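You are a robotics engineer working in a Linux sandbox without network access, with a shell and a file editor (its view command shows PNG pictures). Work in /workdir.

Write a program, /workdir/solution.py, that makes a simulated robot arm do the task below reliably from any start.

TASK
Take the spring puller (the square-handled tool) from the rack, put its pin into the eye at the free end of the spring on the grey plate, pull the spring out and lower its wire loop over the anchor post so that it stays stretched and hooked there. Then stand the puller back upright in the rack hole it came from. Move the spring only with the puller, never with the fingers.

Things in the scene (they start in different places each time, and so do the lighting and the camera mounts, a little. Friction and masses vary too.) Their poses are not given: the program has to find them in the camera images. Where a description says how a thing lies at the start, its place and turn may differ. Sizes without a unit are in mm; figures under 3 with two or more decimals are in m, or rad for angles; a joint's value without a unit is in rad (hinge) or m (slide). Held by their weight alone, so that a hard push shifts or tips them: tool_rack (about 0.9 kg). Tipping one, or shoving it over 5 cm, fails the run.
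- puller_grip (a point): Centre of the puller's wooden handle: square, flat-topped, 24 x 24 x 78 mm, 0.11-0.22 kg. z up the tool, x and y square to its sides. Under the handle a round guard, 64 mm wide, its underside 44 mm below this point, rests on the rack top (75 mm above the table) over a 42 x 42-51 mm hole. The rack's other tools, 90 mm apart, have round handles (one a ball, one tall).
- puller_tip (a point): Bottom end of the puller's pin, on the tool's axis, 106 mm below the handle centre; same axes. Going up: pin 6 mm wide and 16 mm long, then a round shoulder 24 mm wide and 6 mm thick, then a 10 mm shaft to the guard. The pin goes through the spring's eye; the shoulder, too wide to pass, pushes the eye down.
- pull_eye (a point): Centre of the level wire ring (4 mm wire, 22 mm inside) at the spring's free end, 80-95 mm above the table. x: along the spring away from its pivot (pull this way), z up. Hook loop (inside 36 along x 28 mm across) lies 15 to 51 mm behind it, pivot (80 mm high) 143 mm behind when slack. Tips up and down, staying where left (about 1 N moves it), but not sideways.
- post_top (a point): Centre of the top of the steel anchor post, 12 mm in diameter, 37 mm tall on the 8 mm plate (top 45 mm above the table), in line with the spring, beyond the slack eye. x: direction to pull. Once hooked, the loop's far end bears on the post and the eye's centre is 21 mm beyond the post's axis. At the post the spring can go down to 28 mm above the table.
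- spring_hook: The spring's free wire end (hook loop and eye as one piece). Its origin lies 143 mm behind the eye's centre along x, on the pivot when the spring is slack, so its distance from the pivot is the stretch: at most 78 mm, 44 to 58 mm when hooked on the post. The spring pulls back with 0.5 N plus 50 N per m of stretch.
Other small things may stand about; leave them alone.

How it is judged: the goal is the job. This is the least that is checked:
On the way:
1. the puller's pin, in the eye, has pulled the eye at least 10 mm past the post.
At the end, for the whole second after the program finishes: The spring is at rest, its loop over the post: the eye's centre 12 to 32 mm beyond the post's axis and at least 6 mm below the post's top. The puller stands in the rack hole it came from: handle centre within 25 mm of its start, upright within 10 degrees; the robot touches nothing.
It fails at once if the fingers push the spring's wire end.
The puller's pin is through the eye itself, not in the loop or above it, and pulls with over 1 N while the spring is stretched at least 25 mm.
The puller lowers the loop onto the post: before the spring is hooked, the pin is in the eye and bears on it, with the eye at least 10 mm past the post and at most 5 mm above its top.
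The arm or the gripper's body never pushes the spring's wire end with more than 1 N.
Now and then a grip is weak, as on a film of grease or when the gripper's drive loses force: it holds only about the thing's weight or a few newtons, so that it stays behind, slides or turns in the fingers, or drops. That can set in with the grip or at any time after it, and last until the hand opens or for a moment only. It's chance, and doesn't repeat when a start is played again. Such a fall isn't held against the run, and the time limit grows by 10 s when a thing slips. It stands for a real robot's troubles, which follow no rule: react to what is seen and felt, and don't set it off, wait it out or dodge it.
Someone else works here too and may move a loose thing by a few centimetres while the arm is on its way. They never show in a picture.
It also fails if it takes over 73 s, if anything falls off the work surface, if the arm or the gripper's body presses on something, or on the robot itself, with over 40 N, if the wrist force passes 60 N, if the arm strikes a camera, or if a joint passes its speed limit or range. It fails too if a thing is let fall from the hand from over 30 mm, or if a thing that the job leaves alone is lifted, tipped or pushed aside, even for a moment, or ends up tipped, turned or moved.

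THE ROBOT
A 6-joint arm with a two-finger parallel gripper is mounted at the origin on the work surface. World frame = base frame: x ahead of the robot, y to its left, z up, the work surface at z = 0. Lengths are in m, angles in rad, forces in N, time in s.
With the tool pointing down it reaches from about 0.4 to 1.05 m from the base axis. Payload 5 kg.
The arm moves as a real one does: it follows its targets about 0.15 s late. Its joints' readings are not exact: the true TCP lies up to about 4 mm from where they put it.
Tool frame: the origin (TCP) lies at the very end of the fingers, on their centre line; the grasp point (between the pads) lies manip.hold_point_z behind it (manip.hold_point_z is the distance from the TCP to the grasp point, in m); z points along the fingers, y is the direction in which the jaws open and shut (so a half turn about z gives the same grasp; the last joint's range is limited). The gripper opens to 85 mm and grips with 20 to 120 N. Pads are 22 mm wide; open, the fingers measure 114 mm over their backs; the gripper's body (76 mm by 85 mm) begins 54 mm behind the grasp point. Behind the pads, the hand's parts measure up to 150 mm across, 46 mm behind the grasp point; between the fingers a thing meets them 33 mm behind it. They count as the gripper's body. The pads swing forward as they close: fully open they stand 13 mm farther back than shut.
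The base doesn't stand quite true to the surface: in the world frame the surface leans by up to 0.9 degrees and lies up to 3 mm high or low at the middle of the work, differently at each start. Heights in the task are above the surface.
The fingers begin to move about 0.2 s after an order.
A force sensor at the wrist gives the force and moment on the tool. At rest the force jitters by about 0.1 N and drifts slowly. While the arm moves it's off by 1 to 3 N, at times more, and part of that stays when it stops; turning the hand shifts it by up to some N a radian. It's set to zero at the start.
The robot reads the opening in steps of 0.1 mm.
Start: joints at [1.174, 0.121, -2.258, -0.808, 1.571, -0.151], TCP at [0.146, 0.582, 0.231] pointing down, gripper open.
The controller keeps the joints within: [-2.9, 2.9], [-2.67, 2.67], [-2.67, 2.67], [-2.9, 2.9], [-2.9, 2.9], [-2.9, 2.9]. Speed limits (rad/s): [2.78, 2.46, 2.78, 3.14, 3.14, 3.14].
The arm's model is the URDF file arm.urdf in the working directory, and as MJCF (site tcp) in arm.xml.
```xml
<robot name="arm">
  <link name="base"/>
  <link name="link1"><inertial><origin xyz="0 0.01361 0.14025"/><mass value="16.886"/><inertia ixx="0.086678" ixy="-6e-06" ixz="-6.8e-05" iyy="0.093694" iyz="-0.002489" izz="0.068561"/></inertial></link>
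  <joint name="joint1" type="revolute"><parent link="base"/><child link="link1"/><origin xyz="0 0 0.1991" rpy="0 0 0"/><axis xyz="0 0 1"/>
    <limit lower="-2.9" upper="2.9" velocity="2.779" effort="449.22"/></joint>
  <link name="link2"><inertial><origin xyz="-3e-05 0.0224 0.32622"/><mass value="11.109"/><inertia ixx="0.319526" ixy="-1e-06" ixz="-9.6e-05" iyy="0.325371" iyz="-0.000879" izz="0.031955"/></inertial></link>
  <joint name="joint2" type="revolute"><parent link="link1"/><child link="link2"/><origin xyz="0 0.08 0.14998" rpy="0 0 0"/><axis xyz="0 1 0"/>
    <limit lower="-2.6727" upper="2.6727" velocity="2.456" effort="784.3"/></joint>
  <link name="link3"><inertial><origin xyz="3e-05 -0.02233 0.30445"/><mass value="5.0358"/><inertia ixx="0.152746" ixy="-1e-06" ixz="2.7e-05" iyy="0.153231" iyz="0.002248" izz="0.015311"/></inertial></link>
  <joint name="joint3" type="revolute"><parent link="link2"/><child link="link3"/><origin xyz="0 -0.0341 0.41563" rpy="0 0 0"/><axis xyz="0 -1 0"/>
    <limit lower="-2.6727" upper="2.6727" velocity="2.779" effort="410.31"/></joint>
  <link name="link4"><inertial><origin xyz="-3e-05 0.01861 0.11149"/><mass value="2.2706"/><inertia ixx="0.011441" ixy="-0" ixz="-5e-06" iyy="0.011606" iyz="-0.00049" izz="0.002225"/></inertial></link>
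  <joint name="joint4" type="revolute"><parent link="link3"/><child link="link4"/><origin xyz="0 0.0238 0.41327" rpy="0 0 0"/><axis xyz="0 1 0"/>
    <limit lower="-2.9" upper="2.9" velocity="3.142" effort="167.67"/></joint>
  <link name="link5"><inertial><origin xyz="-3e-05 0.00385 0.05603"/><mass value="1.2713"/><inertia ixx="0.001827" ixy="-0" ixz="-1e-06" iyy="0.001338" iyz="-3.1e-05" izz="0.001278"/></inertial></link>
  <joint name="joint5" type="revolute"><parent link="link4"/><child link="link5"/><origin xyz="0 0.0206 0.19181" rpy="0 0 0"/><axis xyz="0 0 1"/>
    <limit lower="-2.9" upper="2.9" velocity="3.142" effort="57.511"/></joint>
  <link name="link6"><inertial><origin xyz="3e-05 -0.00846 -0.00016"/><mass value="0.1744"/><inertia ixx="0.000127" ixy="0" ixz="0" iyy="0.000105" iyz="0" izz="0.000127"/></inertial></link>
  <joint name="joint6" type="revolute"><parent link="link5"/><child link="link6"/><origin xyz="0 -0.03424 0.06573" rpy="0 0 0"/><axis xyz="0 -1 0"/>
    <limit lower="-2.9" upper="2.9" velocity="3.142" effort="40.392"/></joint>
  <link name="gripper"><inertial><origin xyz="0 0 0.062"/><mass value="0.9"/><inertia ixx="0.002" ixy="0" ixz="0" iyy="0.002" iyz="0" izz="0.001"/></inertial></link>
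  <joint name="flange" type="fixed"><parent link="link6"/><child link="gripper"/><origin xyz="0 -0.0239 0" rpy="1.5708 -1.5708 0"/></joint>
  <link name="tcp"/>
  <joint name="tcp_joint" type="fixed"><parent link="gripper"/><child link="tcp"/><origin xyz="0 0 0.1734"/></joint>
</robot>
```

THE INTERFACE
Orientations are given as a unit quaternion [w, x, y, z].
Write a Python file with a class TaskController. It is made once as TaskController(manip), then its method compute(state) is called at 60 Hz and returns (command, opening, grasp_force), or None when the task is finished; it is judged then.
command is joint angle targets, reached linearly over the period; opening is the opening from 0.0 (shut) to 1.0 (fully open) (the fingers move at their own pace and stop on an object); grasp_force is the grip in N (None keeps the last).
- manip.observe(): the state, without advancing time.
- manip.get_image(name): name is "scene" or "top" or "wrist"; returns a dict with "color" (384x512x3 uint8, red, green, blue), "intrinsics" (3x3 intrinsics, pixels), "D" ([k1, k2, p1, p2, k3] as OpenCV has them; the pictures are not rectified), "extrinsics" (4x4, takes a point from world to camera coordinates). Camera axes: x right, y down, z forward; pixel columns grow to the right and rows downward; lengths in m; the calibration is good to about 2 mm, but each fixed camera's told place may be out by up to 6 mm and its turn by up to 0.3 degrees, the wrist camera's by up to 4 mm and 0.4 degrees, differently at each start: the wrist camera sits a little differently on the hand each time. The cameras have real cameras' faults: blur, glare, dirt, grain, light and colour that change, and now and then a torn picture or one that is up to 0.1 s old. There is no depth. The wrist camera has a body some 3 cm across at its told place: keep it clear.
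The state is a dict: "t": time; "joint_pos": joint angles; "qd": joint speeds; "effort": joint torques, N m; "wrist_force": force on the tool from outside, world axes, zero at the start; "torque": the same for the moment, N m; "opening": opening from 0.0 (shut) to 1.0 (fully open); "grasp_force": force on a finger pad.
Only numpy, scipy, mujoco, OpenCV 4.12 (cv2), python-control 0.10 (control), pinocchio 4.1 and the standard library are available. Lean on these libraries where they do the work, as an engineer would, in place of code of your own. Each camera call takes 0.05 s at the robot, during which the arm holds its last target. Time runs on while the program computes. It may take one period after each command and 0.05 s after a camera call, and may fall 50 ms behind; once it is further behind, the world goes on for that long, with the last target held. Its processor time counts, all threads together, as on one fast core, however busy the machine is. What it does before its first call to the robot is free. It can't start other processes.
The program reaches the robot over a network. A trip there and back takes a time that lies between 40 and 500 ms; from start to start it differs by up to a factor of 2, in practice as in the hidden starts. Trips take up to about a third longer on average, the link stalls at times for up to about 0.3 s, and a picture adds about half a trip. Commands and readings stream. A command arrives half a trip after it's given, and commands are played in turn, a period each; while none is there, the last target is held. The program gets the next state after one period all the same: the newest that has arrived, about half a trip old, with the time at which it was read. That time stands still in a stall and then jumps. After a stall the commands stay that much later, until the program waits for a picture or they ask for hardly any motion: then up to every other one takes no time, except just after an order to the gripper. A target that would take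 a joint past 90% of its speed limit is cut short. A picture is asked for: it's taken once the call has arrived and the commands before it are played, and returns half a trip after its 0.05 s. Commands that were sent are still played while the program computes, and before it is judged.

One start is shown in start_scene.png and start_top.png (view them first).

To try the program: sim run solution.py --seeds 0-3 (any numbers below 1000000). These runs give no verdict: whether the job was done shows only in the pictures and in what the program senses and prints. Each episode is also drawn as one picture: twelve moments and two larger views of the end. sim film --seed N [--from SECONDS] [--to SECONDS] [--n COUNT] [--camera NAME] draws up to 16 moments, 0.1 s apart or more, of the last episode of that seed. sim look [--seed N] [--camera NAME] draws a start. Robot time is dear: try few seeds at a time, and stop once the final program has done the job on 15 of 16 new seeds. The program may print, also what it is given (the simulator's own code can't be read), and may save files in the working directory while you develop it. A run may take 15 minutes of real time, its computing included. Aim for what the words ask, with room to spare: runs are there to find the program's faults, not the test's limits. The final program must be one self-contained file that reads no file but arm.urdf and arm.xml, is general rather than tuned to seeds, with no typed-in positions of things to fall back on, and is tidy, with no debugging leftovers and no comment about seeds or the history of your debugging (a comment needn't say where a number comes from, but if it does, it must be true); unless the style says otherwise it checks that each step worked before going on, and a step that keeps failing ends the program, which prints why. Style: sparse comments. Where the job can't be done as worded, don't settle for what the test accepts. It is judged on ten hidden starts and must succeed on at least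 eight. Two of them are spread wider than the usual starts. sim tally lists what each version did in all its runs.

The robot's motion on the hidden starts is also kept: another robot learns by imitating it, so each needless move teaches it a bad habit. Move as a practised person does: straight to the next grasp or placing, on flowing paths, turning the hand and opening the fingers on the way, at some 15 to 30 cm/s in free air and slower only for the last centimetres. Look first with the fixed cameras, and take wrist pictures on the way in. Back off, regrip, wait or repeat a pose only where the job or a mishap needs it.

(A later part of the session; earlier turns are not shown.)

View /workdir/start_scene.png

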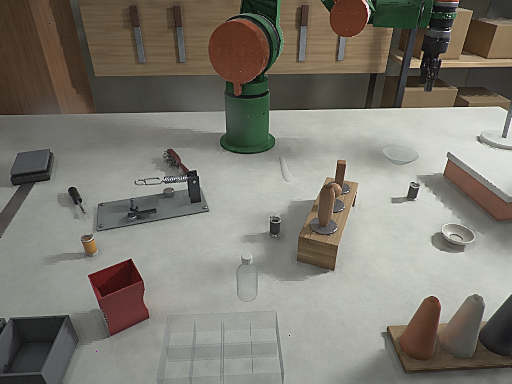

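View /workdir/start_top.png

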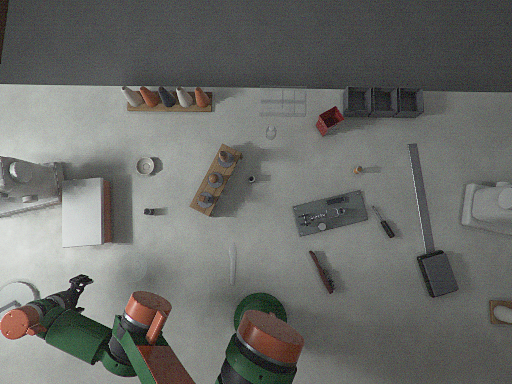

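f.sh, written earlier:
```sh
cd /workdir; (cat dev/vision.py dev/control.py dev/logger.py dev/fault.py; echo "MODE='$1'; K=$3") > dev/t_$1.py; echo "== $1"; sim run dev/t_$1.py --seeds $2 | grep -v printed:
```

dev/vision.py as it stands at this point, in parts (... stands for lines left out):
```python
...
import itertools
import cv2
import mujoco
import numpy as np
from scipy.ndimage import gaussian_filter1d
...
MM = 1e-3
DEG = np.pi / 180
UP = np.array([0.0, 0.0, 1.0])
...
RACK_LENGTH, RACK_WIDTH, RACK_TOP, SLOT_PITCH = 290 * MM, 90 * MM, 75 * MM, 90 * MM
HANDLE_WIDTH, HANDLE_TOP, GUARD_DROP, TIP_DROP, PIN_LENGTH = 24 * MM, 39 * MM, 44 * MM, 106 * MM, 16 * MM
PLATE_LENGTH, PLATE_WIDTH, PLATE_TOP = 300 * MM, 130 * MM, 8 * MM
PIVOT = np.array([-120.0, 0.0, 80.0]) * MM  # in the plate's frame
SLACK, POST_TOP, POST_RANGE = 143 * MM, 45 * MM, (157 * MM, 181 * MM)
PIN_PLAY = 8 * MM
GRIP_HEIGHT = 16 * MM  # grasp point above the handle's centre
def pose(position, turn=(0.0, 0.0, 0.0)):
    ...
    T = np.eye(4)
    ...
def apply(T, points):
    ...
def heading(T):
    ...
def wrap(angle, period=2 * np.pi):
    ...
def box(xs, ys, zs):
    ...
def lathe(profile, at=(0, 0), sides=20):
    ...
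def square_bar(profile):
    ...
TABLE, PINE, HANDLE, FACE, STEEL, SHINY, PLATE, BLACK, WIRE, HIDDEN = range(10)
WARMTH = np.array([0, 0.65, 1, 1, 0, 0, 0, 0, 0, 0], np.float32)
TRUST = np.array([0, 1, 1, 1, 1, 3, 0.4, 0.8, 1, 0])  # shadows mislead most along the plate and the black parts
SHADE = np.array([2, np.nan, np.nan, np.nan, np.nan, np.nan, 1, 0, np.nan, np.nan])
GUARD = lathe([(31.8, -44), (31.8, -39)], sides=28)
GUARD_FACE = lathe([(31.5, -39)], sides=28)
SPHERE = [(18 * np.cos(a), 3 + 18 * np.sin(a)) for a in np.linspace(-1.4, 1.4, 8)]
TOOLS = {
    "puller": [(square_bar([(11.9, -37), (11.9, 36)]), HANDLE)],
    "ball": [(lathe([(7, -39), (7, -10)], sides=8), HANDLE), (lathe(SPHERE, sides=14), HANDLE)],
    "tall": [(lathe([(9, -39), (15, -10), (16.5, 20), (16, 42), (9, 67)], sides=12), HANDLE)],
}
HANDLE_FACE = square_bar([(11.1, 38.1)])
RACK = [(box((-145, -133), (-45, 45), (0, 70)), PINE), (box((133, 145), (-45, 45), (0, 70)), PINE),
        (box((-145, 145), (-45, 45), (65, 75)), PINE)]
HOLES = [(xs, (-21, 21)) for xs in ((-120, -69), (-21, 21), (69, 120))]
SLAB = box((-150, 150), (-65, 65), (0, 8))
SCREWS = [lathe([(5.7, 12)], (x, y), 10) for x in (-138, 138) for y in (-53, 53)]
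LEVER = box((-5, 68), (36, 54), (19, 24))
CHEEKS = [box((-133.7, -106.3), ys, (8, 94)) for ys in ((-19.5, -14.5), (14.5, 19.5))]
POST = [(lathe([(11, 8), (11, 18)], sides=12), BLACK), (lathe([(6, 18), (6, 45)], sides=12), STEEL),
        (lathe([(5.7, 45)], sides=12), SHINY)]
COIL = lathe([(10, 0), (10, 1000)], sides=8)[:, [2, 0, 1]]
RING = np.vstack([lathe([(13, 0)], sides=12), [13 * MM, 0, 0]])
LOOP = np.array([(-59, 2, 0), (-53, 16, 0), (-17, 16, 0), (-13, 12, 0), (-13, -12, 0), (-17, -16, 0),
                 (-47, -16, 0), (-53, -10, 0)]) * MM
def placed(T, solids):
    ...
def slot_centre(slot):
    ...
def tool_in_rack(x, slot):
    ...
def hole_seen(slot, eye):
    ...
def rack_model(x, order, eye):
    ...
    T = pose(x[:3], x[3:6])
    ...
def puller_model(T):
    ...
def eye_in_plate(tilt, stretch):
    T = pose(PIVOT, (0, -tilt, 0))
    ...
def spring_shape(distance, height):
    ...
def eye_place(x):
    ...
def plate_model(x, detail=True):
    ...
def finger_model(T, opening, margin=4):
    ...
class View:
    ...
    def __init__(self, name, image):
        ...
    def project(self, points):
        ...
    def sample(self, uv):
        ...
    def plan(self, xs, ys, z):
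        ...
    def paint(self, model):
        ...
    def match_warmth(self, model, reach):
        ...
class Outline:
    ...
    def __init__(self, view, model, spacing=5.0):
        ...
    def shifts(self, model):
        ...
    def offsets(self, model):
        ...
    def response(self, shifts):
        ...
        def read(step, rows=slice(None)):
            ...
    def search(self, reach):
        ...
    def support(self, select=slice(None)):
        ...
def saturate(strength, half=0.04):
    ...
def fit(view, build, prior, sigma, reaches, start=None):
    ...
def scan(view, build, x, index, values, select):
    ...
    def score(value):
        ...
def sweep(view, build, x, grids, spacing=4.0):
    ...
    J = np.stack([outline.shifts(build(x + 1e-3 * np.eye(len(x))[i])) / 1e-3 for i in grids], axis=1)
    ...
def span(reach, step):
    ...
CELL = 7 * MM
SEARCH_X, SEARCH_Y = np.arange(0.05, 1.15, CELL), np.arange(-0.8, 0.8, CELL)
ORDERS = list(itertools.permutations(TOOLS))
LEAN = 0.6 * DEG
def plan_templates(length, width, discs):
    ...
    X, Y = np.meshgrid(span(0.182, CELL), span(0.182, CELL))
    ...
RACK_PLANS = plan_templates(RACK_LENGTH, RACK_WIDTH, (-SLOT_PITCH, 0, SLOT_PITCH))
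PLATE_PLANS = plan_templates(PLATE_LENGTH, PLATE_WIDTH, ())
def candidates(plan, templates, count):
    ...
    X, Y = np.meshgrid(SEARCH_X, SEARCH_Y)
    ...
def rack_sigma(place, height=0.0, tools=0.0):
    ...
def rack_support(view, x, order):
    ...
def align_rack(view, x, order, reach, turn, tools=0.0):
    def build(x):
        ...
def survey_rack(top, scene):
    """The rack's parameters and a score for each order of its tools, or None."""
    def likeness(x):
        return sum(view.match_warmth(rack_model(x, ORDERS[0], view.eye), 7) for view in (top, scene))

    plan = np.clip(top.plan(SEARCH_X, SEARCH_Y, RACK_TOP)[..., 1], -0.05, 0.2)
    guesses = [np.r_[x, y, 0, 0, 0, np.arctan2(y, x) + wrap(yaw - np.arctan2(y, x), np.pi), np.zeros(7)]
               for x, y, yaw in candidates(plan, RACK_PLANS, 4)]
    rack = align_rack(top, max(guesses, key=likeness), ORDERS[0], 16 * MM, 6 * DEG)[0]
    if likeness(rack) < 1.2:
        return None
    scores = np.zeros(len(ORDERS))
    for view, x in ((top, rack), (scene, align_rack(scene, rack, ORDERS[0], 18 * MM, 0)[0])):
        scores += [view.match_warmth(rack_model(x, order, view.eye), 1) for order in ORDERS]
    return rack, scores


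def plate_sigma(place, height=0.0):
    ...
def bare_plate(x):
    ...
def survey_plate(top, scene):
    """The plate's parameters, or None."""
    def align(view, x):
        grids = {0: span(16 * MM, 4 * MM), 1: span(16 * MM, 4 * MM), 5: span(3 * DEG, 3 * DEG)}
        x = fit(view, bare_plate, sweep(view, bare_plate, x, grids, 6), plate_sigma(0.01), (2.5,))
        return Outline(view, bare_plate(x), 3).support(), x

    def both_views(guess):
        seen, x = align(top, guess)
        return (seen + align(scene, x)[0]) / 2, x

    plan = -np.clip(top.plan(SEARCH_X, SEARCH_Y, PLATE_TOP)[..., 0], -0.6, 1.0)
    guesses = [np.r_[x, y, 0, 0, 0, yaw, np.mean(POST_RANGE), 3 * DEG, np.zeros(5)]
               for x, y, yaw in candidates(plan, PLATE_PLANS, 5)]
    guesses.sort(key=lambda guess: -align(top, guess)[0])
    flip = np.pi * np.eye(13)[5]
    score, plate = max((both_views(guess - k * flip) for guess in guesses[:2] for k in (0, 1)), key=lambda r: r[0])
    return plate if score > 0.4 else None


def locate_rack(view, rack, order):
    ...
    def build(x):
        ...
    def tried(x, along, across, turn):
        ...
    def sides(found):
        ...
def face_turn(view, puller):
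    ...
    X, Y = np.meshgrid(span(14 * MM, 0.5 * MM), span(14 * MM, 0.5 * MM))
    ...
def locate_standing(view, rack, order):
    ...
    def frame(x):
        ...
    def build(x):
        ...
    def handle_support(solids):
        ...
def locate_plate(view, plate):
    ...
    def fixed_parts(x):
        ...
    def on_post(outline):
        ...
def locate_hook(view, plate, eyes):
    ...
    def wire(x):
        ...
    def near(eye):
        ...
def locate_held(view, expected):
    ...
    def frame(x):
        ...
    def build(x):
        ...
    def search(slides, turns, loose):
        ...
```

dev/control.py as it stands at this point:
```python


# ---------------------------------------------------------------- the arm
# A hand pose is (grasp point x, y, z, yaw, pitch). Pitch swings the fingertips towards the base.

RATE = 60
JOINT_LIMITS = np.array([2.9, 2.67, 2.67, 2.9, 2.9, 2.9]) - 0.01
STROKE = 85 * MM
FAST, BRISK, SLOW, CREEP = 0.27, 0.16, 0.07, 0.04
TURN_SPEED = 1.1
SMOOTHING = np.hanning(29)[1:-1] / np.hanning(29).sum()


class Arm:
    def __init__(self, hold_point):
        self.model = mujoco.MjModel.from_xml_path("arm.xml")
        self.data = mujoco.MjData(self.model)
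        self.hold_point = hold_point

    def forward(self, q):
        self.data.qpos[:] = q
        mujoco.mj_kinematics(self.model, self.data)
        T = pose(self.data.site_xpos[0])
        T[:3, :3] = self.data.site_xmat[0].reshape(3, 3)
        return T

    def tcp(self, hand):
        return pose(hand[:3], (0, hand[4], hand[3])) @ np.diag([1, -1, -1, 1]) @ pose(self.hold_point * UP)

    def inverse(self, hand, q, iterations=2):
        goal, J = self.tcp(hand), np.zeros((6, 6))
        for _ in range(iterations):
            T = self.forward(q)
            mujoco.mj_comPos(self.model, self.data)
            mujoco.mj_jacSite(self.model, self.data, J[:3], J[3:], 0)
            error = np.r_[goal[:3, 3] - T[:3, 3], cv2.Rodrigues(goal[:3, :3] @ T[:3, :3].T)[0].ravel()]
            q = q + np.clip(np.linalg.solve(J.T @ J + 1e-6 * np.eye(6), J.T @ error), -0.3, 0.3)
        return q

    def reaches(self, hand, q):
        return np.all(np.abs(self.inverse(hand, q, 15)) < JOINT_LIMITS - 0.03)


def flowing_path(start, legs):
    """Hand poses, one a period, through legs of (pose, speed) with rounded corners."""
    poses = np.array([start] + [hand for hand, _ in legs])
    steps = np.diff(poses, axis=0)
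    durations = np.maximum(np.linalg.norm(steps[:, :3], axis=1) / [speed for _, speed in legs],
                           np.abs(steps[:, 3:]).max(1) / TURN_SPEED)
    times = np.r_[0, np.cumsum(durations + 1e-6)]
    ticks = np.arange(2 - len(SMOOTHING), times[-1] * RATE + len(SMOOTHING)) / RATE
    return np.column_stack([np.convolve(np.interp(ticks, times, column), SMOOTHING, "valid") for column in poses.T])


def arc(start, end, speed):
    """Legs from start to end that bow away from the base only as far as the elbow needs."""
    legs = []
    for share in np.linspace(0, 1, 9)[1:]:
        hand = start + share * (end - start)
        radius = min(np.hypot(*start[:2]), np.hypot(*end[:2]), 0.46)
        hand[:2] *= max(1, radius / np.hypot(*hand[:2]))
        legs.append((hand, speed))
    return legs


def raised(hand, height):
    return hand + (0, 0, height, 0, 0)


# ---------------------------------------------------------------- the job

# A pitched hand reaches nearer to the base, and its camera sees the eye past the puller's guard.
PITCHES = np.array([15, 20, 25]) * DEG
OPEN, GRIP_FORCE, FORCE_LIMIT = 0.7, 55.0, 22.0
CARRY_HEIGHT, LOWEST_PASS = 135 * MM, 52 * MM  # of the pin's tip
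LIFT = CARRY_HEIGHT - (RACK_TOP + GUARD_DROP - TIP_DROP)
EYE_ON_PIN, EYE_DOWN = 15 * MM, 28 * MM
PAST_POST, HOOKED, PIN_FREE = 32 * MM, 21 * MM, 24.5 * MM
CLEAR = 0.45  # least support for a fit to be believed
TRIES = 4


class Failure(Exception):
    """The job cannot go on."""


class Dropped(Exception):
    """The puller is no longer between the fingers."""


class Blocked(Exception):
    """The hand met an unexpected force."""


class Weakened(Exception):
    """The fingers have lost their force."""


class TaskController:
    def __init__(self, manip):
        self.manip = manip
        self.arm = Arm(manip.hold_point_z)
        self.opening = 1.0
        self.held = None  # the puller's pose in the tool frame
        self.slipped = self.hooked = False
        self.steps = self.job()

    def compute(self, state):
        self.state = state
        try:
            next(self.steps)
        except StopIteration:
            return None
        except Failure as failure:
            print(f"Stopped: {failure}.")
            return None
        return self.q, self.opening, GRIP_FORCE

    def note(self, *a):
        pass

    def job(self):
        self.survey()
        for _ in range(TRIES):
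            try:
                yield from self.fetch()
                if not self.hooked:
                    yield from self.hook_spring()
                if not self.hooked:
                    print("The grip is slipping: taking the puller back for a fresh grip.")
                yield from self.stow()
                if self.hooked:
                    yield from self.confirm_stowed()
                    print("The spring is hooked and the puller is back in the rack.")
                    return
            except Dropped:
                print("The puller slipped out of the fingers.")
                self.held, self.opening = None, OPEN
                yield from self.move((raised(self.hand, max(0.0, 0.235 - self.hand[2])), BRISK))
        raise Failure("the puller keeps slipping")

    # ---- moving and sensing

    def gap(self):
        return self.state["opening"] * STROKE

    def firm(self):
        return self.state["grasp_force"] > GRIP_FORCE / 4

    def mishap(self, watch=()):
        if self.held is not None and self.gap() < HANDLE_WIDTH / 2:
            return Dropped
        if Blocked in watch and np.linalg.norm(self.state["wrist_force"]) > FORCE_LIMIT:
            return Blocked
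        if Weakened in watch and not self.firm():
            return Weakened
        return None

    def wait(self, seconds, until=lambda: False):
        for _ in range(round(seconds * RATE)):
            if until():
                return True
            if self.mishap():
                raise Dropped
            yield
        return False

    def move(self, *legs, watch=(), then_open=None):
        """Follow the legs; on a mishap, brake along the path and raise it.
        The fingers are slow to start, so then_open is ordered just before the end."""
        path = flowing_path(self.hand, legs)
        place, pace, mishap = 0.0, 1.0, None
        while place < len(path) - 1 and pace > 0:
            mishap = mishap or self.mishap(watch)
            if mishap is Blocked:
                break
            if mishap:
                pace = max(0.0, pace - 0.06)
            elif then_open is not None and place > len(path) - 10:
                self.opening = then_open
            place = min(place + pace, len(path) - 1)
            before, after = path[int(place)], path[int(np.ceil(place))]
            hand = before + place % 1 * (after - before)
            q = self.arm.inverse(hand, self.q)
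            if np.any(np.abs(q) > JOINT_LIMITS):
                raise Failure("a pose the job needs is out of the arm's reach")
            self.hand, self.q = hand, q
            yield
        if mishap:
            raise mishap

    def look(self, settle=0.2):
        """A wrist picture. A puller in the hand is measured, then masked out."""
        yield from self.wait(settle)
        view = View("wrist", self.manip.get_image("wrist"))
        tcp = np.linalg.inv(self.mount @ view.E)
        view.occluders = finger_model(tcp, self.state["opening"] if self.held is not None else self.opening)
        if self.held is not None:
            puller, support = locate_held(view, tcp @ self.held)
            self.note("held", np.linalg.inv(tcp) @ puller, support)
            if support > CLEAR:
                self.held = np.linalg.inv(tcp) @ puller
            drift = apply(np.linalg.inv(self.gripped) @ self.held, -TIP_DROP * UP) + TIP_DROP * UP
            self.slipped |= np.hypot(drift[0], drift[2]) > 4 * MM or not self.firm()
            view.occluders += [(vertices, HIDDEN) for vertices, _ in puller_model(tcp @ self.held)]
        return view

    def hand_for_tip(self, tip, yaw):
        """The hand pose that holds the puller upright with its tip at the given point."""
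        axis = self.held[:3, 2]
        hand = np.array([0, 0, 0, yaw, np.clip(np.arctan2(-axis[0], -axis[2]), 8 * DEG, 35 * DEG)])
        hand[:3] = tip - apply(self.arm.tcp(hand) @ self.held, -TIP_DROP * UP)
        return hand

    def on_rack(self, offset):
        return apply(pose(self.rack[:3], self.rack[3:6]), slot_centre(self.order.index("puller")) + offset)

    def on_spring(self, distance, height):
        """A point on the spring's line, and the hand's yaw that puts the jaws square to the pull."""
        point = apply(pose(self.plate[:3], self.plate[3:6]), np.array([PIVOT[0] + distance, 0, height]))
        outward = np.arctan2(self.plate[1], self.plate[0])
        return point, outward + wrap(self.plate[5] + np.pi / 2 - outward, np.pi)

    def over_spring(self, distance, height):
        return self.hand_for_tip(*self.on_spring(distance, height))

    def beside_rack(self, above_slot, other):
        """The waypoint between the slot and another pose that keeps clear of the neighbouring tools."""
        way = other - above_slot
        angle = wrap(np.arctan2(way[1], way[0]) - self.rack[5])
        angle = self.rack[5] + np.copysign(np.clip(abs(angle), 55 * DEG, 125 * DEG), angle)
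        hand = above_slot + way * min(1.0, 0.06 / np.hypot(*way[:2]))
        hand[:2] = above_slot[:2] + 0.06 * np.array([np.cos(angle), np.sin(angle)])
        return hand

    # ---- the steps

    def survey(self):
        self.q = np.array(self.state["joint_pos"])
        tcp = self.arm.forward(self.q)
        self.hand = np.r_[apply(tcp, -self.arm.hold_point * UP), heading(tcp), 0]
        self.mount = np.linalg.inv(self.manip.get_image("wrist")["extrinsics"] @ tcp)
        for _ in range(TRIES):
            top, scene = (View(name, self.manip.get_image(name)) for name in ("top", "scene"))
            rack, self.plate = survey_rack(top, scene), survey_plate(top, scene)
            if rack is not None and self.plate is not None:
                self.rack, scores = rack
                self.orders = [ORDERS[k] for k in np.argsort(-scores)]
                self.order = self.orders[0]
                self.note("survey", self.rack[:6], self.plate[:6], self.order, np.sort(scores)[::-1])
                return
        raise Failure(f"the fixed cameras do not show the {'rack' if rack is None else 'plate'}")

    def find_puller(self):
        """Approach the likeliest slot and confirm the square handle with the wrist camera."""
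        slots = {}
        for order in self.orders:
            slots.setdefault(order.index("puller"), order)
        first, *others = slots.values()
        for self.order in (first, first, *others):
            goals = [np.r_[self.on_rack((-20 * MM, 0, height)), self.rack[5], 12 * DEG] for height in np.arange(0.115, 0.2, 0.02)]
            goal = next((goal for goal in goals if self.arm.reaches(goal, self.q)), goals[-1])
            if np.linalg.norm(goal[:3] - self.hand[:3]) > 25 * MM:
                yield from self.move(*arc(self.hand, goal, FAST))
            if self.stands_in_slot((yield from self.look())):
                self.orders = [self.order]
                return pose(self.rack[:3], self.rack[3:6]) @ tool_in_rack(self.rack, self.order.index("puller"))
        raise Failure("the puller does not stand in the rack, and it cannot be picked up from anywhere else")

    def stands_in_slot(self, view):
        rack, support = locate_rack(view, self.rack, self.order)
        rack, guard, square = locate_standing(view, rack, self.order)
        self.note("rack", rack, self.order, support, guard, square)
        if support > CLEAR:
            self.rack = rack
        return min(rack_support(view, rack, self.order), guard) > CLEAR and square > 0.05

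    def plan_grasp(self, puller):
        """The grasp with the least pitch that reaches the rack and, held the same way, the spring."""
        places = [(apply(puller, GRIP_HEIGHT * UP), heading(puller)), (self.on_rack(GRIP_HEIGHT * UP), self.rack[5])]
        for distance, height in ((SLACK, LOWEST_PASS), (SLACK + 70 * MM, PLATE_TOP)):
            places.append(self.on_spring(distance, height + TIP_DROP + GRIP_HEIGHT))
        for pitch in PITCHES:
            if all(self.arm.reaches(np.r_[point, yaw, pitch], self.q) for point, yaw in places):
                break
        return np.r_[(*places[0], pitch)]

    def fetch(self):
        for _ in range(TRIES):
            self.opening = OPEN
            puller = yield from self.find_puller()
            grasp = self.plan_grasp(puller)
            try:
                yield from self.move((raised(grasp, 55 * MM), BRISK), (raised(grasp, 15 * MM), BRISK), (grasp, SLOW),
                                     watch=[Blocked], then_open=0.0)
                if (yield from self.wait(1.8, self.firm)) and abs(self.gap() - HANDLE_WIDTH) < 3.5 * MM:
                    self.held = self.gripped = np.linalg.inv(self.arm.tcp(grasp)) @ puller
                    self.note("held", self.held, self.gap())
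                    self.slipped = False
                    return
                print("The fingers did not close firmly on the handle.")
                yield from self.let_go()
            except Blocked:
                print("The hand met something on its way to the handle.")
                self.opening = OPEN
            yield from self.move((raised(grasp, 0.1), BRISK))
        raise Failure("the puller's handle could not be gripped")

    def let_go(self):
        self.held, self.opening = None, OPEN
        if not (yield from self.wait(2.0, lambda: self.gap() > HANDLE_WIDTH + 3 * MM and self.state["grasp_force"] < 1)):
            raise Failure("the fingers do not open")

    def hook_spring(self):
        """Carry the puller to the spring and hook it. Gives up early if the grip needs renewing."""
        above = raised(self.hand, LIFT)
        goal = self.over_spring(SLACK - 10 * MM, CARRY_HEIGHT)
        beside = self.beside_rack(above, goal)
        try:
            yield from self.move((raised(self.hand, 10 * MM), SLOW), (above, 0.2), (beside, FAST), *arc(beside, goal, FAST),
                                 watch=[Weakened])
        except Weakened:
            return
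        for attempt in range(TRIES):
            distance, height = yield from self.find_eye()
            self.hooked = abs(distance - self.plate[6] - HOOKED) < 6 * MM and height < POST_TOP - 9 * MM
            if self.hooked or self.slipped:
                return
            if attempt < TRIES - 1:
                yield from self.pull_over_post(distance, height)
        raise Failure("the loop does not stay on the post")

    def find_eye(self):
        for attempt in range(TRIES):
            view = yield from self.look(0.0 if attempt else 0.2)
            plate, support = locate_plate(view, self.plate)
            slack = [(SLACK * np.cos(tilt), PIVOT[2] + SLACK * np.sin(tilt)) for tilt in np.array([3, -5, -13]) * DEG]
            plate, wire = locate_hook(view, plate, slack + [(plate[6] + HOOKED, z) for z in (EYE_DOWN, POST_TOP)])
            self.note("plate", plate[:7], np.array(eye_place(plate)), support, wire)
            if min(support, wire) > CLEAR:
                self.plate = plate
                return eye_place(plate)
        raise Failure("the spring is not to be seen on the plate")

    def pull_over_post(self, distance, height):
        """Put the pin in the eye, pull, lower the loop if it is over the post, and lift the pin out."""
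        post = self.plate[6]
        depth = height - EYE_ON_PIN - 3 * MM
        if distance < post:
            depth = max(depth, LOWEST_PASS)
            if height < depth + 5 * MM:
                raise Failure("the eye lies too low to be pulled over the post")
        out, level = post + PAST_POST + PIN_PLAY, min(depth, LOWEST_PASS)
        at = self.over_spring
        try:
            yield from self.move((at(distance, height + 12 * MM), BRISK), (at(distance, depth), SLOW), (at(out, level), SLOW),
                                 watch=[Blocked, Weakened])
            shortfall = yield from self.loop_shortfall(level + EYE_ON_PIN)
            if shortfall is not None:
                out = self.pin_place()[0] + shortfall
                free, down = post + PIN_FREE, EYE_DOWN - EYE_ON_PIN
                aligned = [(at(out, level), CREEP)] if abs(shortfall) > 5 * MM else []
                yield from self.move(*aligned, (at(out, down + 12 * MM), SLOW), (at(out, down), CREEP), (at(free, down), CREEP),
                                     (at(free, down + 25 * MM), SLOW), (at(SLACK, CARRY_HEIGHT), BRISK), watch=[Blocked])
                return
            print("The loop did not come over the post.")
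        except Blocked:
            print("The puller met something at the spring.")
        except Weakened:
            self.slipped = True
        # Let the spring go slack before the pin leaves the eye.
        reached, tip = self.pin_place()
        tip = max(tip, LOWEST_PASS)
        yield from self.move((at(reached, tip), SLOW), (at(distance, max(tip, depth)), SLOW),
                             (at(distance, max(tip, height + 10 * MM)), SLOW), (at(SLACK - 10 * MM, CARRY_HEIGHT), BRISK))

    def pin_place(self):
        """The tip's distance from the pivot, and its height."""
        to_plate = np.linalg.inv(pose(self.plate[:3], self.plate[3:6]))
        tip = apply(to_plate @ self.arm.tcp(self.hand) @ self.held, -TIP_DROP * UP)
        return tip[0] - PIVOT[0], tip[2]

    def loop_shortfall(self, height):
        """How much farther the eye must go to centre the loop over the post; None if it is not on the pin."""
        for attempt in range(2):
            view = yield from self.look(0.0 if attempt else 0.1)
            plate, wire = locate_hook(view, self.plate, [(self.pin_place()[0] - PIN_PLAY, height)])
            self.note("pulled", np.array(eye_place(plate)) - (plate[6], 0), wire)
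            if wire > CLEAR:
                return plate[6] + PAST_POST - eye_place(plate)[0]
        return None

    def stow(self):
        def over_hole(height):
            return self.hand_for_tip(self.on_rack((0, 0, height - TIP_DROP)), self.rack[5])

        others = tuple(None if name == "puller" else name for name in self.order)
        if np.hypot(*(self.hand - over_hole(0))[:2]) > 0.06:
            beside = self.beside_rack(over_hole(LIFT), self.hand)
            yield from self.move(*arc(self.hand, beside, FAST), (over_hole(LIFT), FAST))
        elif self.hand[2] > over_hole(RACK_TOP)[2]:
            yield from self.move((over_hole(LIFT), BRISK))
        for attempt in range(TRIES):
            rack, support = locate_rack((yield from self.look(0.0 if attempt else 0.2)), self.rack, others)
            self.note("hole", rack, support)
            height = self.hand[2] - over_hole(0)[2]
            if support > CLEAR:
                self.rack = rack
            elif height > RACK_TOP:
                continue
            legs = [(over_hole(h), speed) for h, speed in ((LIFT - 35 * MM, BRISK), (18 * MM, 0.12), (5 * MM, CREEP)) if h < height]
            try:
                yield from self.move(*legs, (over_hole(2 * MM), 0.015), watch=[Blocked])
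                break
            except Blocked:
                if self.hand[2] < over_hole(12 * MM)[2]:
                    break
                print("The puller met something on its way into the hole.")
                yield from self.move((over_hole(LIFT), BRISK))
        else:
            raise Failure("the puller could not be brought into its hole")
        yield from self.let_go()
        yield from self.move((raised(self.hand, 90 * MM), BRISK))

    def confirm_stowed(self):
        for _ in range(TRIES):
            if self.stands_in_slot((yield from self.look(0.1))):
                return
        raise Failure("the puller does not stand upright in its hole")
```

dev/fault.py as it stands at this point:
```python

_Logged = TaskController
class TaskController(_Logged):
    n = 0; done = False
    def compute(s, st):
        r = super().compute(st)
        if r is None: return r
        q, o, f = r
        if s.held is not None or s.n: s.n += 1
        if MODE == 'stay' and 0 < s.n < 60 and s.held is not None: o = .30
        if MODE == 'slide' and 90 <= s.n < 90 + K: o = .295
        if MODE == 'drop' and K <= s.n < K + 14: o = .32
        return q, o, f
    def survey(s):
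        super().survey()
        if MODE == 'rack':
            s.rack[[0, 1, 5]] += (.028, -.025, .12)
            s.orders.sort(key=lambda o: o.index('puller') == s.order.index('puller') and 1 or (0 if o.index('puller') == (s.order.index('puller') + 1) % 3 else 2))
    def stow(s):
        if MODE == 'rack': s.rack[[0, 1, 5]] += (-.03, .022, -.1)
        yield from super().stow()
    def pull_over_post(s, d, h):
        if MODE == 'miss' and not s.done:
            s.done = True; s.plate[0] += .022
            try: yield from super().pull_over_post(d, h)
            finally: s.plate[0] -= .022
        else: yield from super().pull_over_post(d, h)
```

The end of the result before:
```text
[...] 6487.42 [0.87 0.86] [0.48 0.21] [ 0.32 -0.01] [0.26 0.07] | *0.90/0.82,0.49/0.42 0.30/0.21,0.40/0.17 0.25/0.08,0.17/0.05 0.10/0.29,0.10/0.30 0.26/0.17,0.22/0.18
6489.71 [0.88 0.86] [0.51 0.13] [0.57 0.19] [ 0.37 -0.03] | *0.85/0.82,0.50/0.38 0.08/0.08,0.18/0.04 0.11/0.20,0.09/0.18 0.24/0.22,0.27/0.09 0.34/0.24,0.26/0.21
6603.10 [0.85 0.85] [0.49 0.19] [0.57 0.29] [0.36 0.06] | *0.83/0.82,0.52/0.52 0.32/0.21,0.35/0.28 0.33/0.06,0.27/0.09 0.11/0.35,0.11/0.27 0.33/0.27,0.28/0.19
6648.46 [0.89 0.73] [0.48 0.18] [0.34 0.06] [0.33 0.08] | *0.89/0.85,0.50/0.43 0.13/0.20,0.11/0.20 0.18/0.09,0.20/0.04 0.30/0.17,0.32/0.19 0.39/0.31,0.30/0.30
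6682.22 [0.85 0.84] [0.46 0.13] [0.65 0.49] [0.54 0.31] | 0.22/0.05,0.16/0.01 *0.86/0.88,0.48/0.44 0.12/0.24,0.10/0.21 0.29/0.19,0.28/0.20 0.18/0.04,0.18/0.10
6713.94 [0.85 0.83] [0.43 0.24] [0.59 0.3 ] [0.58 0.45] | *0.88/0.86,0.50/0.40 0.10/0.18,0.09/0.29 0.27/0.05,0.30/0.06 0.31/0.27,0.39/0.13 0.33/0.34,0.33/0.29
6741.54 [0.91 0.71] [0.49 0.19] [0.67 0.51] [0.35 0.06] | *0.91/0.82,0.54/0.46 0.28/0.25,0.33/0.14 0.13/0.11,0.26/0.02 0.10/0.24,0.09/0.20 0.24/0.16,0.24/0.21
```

```bash
cd /workdir; python - <<'E'
s=open('dev/vision.py').read()
s=s.replace("RACK_PLANS, 4)","RACK_PLANS, 6)").replace("PLATE_PLANS, 5)","PLATE_PLANS, 8)").replace("likeness(rack) < 1.2","likeness(rack) < 1.3").replace("score > 0.4 else","score > 0.55 else")
open('dev/vision.py','w').write(s)
s=open('dev/control.py').read()
s=s.replace('''            rack, support = locate_rack((yield from self.look(0.0 if attempt else 0.2)), self.rack, others)
            self.note("hole", rack, support)
            height = self.hand[2] - over_hole(0)[2]
            if support > CLEAR:
                self.rack = rack
            elif height > RACK_TOP:
                continue
''','''            view = yield from self.look(0.0 if attempt else 0.2)
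            height = self.hand[2] - over_hole(0)[2]
            if height > RACK_TOP:  # otherwise the pin never left the hole
                rack, support = locate_rack(view, self.rack, others)
                self.note("hole", rack, support)
                if support < CLEAR:
                    continue
                self.rack = rack
''').replace("self.wait(1.8, self.firm)","self.wait(2.5, self.firm)").replace("self.wait(2.0, lambda","self.wait(3.0, lambda")
open('dev/control.py','w').write(s)
s=open('dev/fault.py').read()
s=s.replace("        r = super().compute(st)\n","""        if MODE == 'weak':
            if s.held is None: s.m = 0; s.sick = False
            else:
                s.m += 1
                if s.m == 1: s.k = getattr(s, 'k', -1) + 1
                if s.k < len(K) and s.m >= K[s.k]: st = dict(st, grasp_force=3.0)
        r = super().compute(st)
""")
open('dev/fault.py','w').write(s)
E
cat > dev/p.py <<'E'
import os,pickle,glob; exec(open('dev/vision.py').read()+open('dev/control.py').read())
a=Arm(.0187); q=np.array([1.174,0.121,-2.258,-0.808,1.571,-0.151])
for z,p in ((.135,15),(.135,20),(.135,25),(.234,12),(.294,12),(.257,15)):
    print(z,p,[next((round(r,3) for r in np.arange(.25,.6,.005) if a.reaches(np.array([r*np.cos(az),r*np.sin(az),z,az+d*DEG,p*DEG]),q)),None) for az in (.6,-.5) for d in (-70,-35,0,35,70)])
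print([a.reaches(np.array([r*np.cos(az),r*np.sin(az),.135,az+d*DEG,15*DEG]),q) for r in (.7,.9) for az in (.6,-.5) for d in (-70,0,70)])
for f in sorted(glob.glob('data/r_*'))[8:20]:
    gf=np.array([l[0]['grasp_force'] for l in pickle.load(open(f,'rb'))['log']]); i=np.argmax(gf>13.75); print(gf[i:i+40].min().round(),end=' ')
E
python dev/p.py; bash dev/f.sh weak 25 '(12,270)'; bash dev/f.sh weak 26 '(100,)'; bash dev/f.sh slide 27 3; bash dev/f.sh drop 28 28
```

```text
0.135 15 [np.float64(0.45), np.float64(0.415), np.float64(0.405), np.float64(0.425), np.float64(0.455), np.float64(0.45), np.float64(0.415), np.float64(0.405), np.float64(0.425), np.float64(0.455)]
0.135 20 [np.float64(0.435), np.float64(0.39), np.float64(0.38), np.float64(0.4), np.float64(0.445), np.float64(0.435), np.float64(0.39), np.float64(0.38), np.float64(0.4), np.float64(0.565)]
0.135 25 [np.float64(0.42), np.float64(0.36), np.float64(0.35), np.float64(0.375), np.float64(0.435), np.float64(0.42), np.float64(0.36), np.float64(0.35), np.float64(0.41), np.float64(0.5)]
0.234 12 [np.float64(0.42), np.float64(0.38), np.float64(0.37), np.float64(0.395), np.float64(0.435), np.float64(0.42), np.float64(0.38), np.float64(0.38), np.float64(0.475), None]
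0.294 12 [np.float64(0.345), np.float64(0.275), np.float64(0.27), np.float64(0.32), np.float64(0.38), np.float64(0.345), np.float64(0.37), np.float64(0.38), np.float64(0.505), None]
0.257 15 [np.float64(0.385), np.float64(0.33), np.float64(0.32), np.float64(0.35), np.float64(0.41), np.float64(0.385), np.float64(0.33), np.float64(0.385), np.float64(0.475), None]
[np.True_, np.True_, np.True_, np.True_, np.True_, np.True_, np.True_, np.True_, np.True_, np.True_, np.True_, np.True_]
53.0 54.0 53.0 44.0 53.0 53.0 53.0 53.0 53.0 54.0 54.0 54.0 == weak
seed 25: ran (43.49 s, 0.88 s of it while the program computed)
  peaks (forces smoothed over 0.04 s; joint_speed as a share of its limit): {'wrist_N': 14.07, 'joint_speed': 0.21}
    0.0 survey [624, 132, 0, 0, 0, -486] [470, -266, 0, 0, 0, -1667] ('tall', 'ball', 'puller') [1733, 1714, 1708, 1685, 1682, 1678]
    4.2 rack [632, 132, -2, -4, 7, -494, -1, 1, -1, 0, 0, 1, -209] ('tall', 'ball', 'puller') 0.72 0.82 0.42
    6.3 held [30.9  0.6 99.3] pitch 14.7 s 0.02 gap 23.3 gf 56
    The grip is slipping: taking the puller back for a fresh grip.
    6.9 held [31.  -1.4 99.5] pitch 14.7 s 0.65 gap 23.3 gf 3
    9.7 rack [631, 132, -3, -5, 4, -494, -1, 1, -1, 0, 0, 1, -17] ('tall', 'ball', 'puller') 0.74 0.78 0.42
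    11.7 held [31.1  0.6 99.3] pitch 14.8 s 0.02 gap 23.3 gf 53
    14.7 held [ 31.5  -1.5 100.2] pitch 14.8 s 0.58 gap 23.3 gf 54
    14.7 plate [475, -266, 2, -3, -1, -1672, 162] [143, 89] 0.74 0.84
    18.9 held [ 31.6  -1.9 100.2] pitch 14.8 s 0.61 gap 23.3 gf 3
    18.9 plate [475, -266, 2, -3, -3, -1672, 162] [143, 72] 0.72 0.75
    The grip is slipping: taking the puller back for a fresh grip.
    21.6 held [ 31.6  -1.5 100.2] pitch 14.8 s 0.67 gap 23.3 gf 3
    21.6 hole [632, 132, -4, -2, 2, -494, -1, 2, -1, 0, 0, 1, -17] 0.82
    25.1 rack [632, 132, -3, -1, 5, -494, -1, 2, -2, 0, 0, 1, 0] ('tall', 'ball', 'puller') 0.76 0.78 0.38
    27.1 held [31.   0.1 99.3] pitch 14.7 s 0.02 gap 23.3 gf 53
    30.0 held [31.  -1.9 99.3] pitch 14.7 s 0.62 gap 23.3 gf 54
    30.0 plate [475, -266, 2, -3, -1, -1672, 162] [143, 71] 0.71 0.75
    32.5 held [30.8 -1.9 98.4] pitch 14.7 s 0.61 gap 23.3 gf 54
    32.5 pulled [29, 62] 0.82
    35.6 held [31.1 -1.9 99.3] pitch 14.7 s 0.60 gap 23.3 gf 54
    35.6 plate [475, -266, 2, -4, -4, -1672, 162] [182, 29] 0.72 0.64
    38.2 held [31.1 -2.1 99.5] pitch 14.7 s 0.66 gap 23.3 gf 54
    38.2 hole [632, 132, -4, -2, 2, -494, -1, 2, -2, 0, 0, 1, 0] 0.82
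    41.7 rack [631, 132, -3, -3, 3, -494, -1, 1, -2, 0, -1, 1, 0] ('tall', 'ball', 'puller') 0.78 0.8 0.41
    The spring is hooked and the puller is back in the rack.
    /workdir/data/r_1799217250.30.pkl
seed 25 drawn, picture: /workdir/pics/film_32_25.png
1 run
== weak
seed 26: ran (31.19 s, 0.59 s of it while the program computed)
  peaks (forces smoothed over 0.04 s; joint_speed as a share of its limit): {'wrist_N': 10.4, 'joint_speed': 0.22}
    0.0 survey [614, 305, 0, 0, 0, -227] [530, -78, 0, 0, 0, -1443] ('ball', 'puller', 'tall') [1806, 1761, 1736, 1710, 1706, 1694]
    3.5 rack [620, 304, -3, -2, 3, -232, -2, 1, 2, -2, 2, 2, -157] ('ball', 'puller', 'tall') 0.77 0.85 0.48
    5.6 held [31.3  0.3 99.2] pitch 14.8 s 0.02 gap 23.3 gf 56
    The grip is slipping: taking the puller back for a fresh grip.
    9.0 held [ 31.6  -0.1 100.6] pitch 14.8 s 0.65 gap 23.3 gf 3
    9.0 hole [620, 304, -3, 2, -3, -233, -2, 1, 2, -2, 2, 3, -157] 0.8
    12.7 rack [619, 304, -3, -1, -2, -233, -1, 1, 0, 0, 2, 3, 0] ('ball', 'puller', 'tall') 0.8 0.81 0.38
    14.7 held [31.8  0.1 99.1] pitch 15.1 s 0.02 gap 23.3 gf 55
    17.5 held [ 32.4  -0.2 100.7] pitch 15.1 s 0.66 gap 23.3 gf 54
    17.5 plate [537, -81, 0, -1, -4, -1437, 170] [142, 91] 0.75 0.86
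    20.1 held [ 32.5  -0.3 100.6] pitch 15.1 s 0.62 gap 23.3 gf 54
    20.1 pulled [30, 68] 0.74
    23.2 held [ 32.5  -0.2 100.5] pitch 15.2 s 0.65 gap 23.3 gf 54
    23.2 plate [537, -81, -1, -1, -3, -1437, 170] [190, 32] 0.72 0.62
    25.8 held [ 32.7  -0.2 100.3] pitch 15.2 s 0.63 gap 23.3 gf 54
    25.8 hole [620, 304, -3, 1, -2, -233, -1, 1, 0, 0, 2, 3, 0] 0.81
    29.4 rack [619, 305, -3, 3, -2, -233, -1, 1, 0, 0, 2, 3, -17] ('ball', 'puller', 'tall') 0.78 0.83 0.39
    The spring is hooked and the puller is back in the rack.
    /workdir/data/r_1799217286.39.pkl
seed 26 drawn, picture: /workdir/pics/film_33_26.png
1 run
== slide
seed 27: ran (31.14 s, 0.57 s of it while the program computed)
  peaks (forces smoothed over 0.04 s; joint_speed as a share of its limit): {'wrist_N': 17.35, 'joint_speed': 0.24}
    0.0 survey [530, 368, 0, 0, 0, -389] [543, -81, 0, 0, 0, -1684] ('ball', 'puller', 'tall') [1825, 1782, 1767, 1757, 1729, 1713]
    3.0 rack [525, 365, 1, 0, -4, -399, -1, 2, 0, 1, -1, 0, 279] ('ball', 'puller', 'tall') 0.83 0.89 0.4
    5.0 held [32.   0.1 99. ] pitch 15.2 s 0.02 gap 23.3 gf 55
    The grip is slipping: taking the puller back for a fresh grip.
    8.8 held [ 36.1   2.4 114.2] pitch 15.2 s 0.51 gap 23.0 gf 55
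    8.8 hole [526, 365, 2, 1, -2, -398, -1, 2, 0, 1, -2, -1, 279] 0.72
    12.4 rack [526, 365, 2, 3, -2, -397, -1, 2, 1, -1, -2, -1, 0] ('ball', 'puller', 'tall') 0.8 0.87 0.47
    14.5 held [31.8 -0.4 99.1] pitch 15.1 s 0.02 gap 23.3 gf 55
    17.5 held [31.7  3.2 98.2] pitch 15.1 s 0.56 gap 23.3 gf 54
    17.5 plate [539, -84, 0, 10, 5, -1699, 171] [142, 85] 0.8 0.86
    20.1 held [31.9  3.1 99. ] pitch 15.1 s 0.59 gap 23.3 gf 54
    20.1 pulled [29, 69] 0.79
    23.2 held [31.8  3.1 98.4] pitch 15.1 s 0.55 gap 23.3 gf 54
    23.2 plate [539, -84, 0, 10, 6, -1700, 171] [191, 33] 0.75 0.73
    26.0 held [32.   3.4 99.2] pitch 15.1 s 0.56 gap 23.3 gf 54
    26.0 hole [526, 364, 1, 2, -2, -397, -1, 2, 1, -1, -3, -1, 0] 0.72
    29.4 rack [526, 365, 1, 3, -2, -398, -1, 2, 0, 0, -3, -1, 0] ('ball', 'puller', 'tall') 0.81 0.86 0.48
    The spring is hooked and the puller is back in the rack.
    /workdir/data/r_1799217321.49.pkl
seed 27 drawn, picture: /workdir/pics/film_34_27.png
1 run
== drop
seed 28: ran (24.8 s, 0.69 s of it while the program computed)
  peaks (forces smoothed over 0.04 s; joint_speed as a share of its limit): {'wrist_N': 14.73, 'joint_speed': 0.2}
    0.0 survey [505, 225, 0, 0, 0, -15] [576, -12, 0, 0, 0, -1889] ('tall', 'puller', 'ball') [1862, 1808, 1801, 1758, 1748, 1738]
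    3.3 rack [511, 218, -1, 3, -8, -33, 0, -1, -1, -2, 1, 1, 105] ('tall', 'puller', 'ball') 0.76 0.8 0.46
    5.3 held [32.5 -0.2 98.9] pitch 15.5 s 0.02 gap 23.3 gf 55
    The grip is slipping: taking the puller back for a fresh grip.
    The puller slipped out of the fingers.
    7.9 rack [511, 219, -1, 3, -10, -34, 0, -1, -2, -1, 0, 1, 105] ('tall', 'puller', 'ball') 0.75 0.82 0.4
    9.8 held [32.7 -0.3 98.8] pitch 15.6 s 0.02 gap 23.3 gf 55
    12.1 held [32.6 -1.4 98.1] pitch 15.6 s 0.62 gap 23.3 gf 54
    12.1 plate [581, -20, 1, 7, -1, -1905, 162] [143, 88] 0.61 0.83
    14.6 held [32.6 -1.1 98.3] pitch 15.6 s 0.58 gap 23.3 gf 54
    14.6 pulled [31, 70] 0.79
    17.6 held [32.5 -1.4 98.1] pitch 15.6 s 0.60 gap 23.3 gf 54
    17.6 plate [581, -20, 1, 7, 2, -1907, 162] [183, 32] 0.59 0.72
    19.6 held [32.5 -0.7 98.1] pitch 15.6 s 0.65 gap 23.3 gf 54
    19.6 hole [514, 218, -1, 0, -6, -33, 0, -1, -2, -1, -2, 1, 105] 0.83
    23.1 rack [514, 218, 0, 0, -5, -32, -1, -1, -1, 0, -3, 1, 0] ('tall', 'puller', 'ball') 0.76 0.78 0.41
    The spring is hooked and the puller is back in the rack.
    /workdir/data/r_1799217351.99.pkl
seed 28 drawn, picture: /workdir/pics/film_35_28.png
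1 run
```

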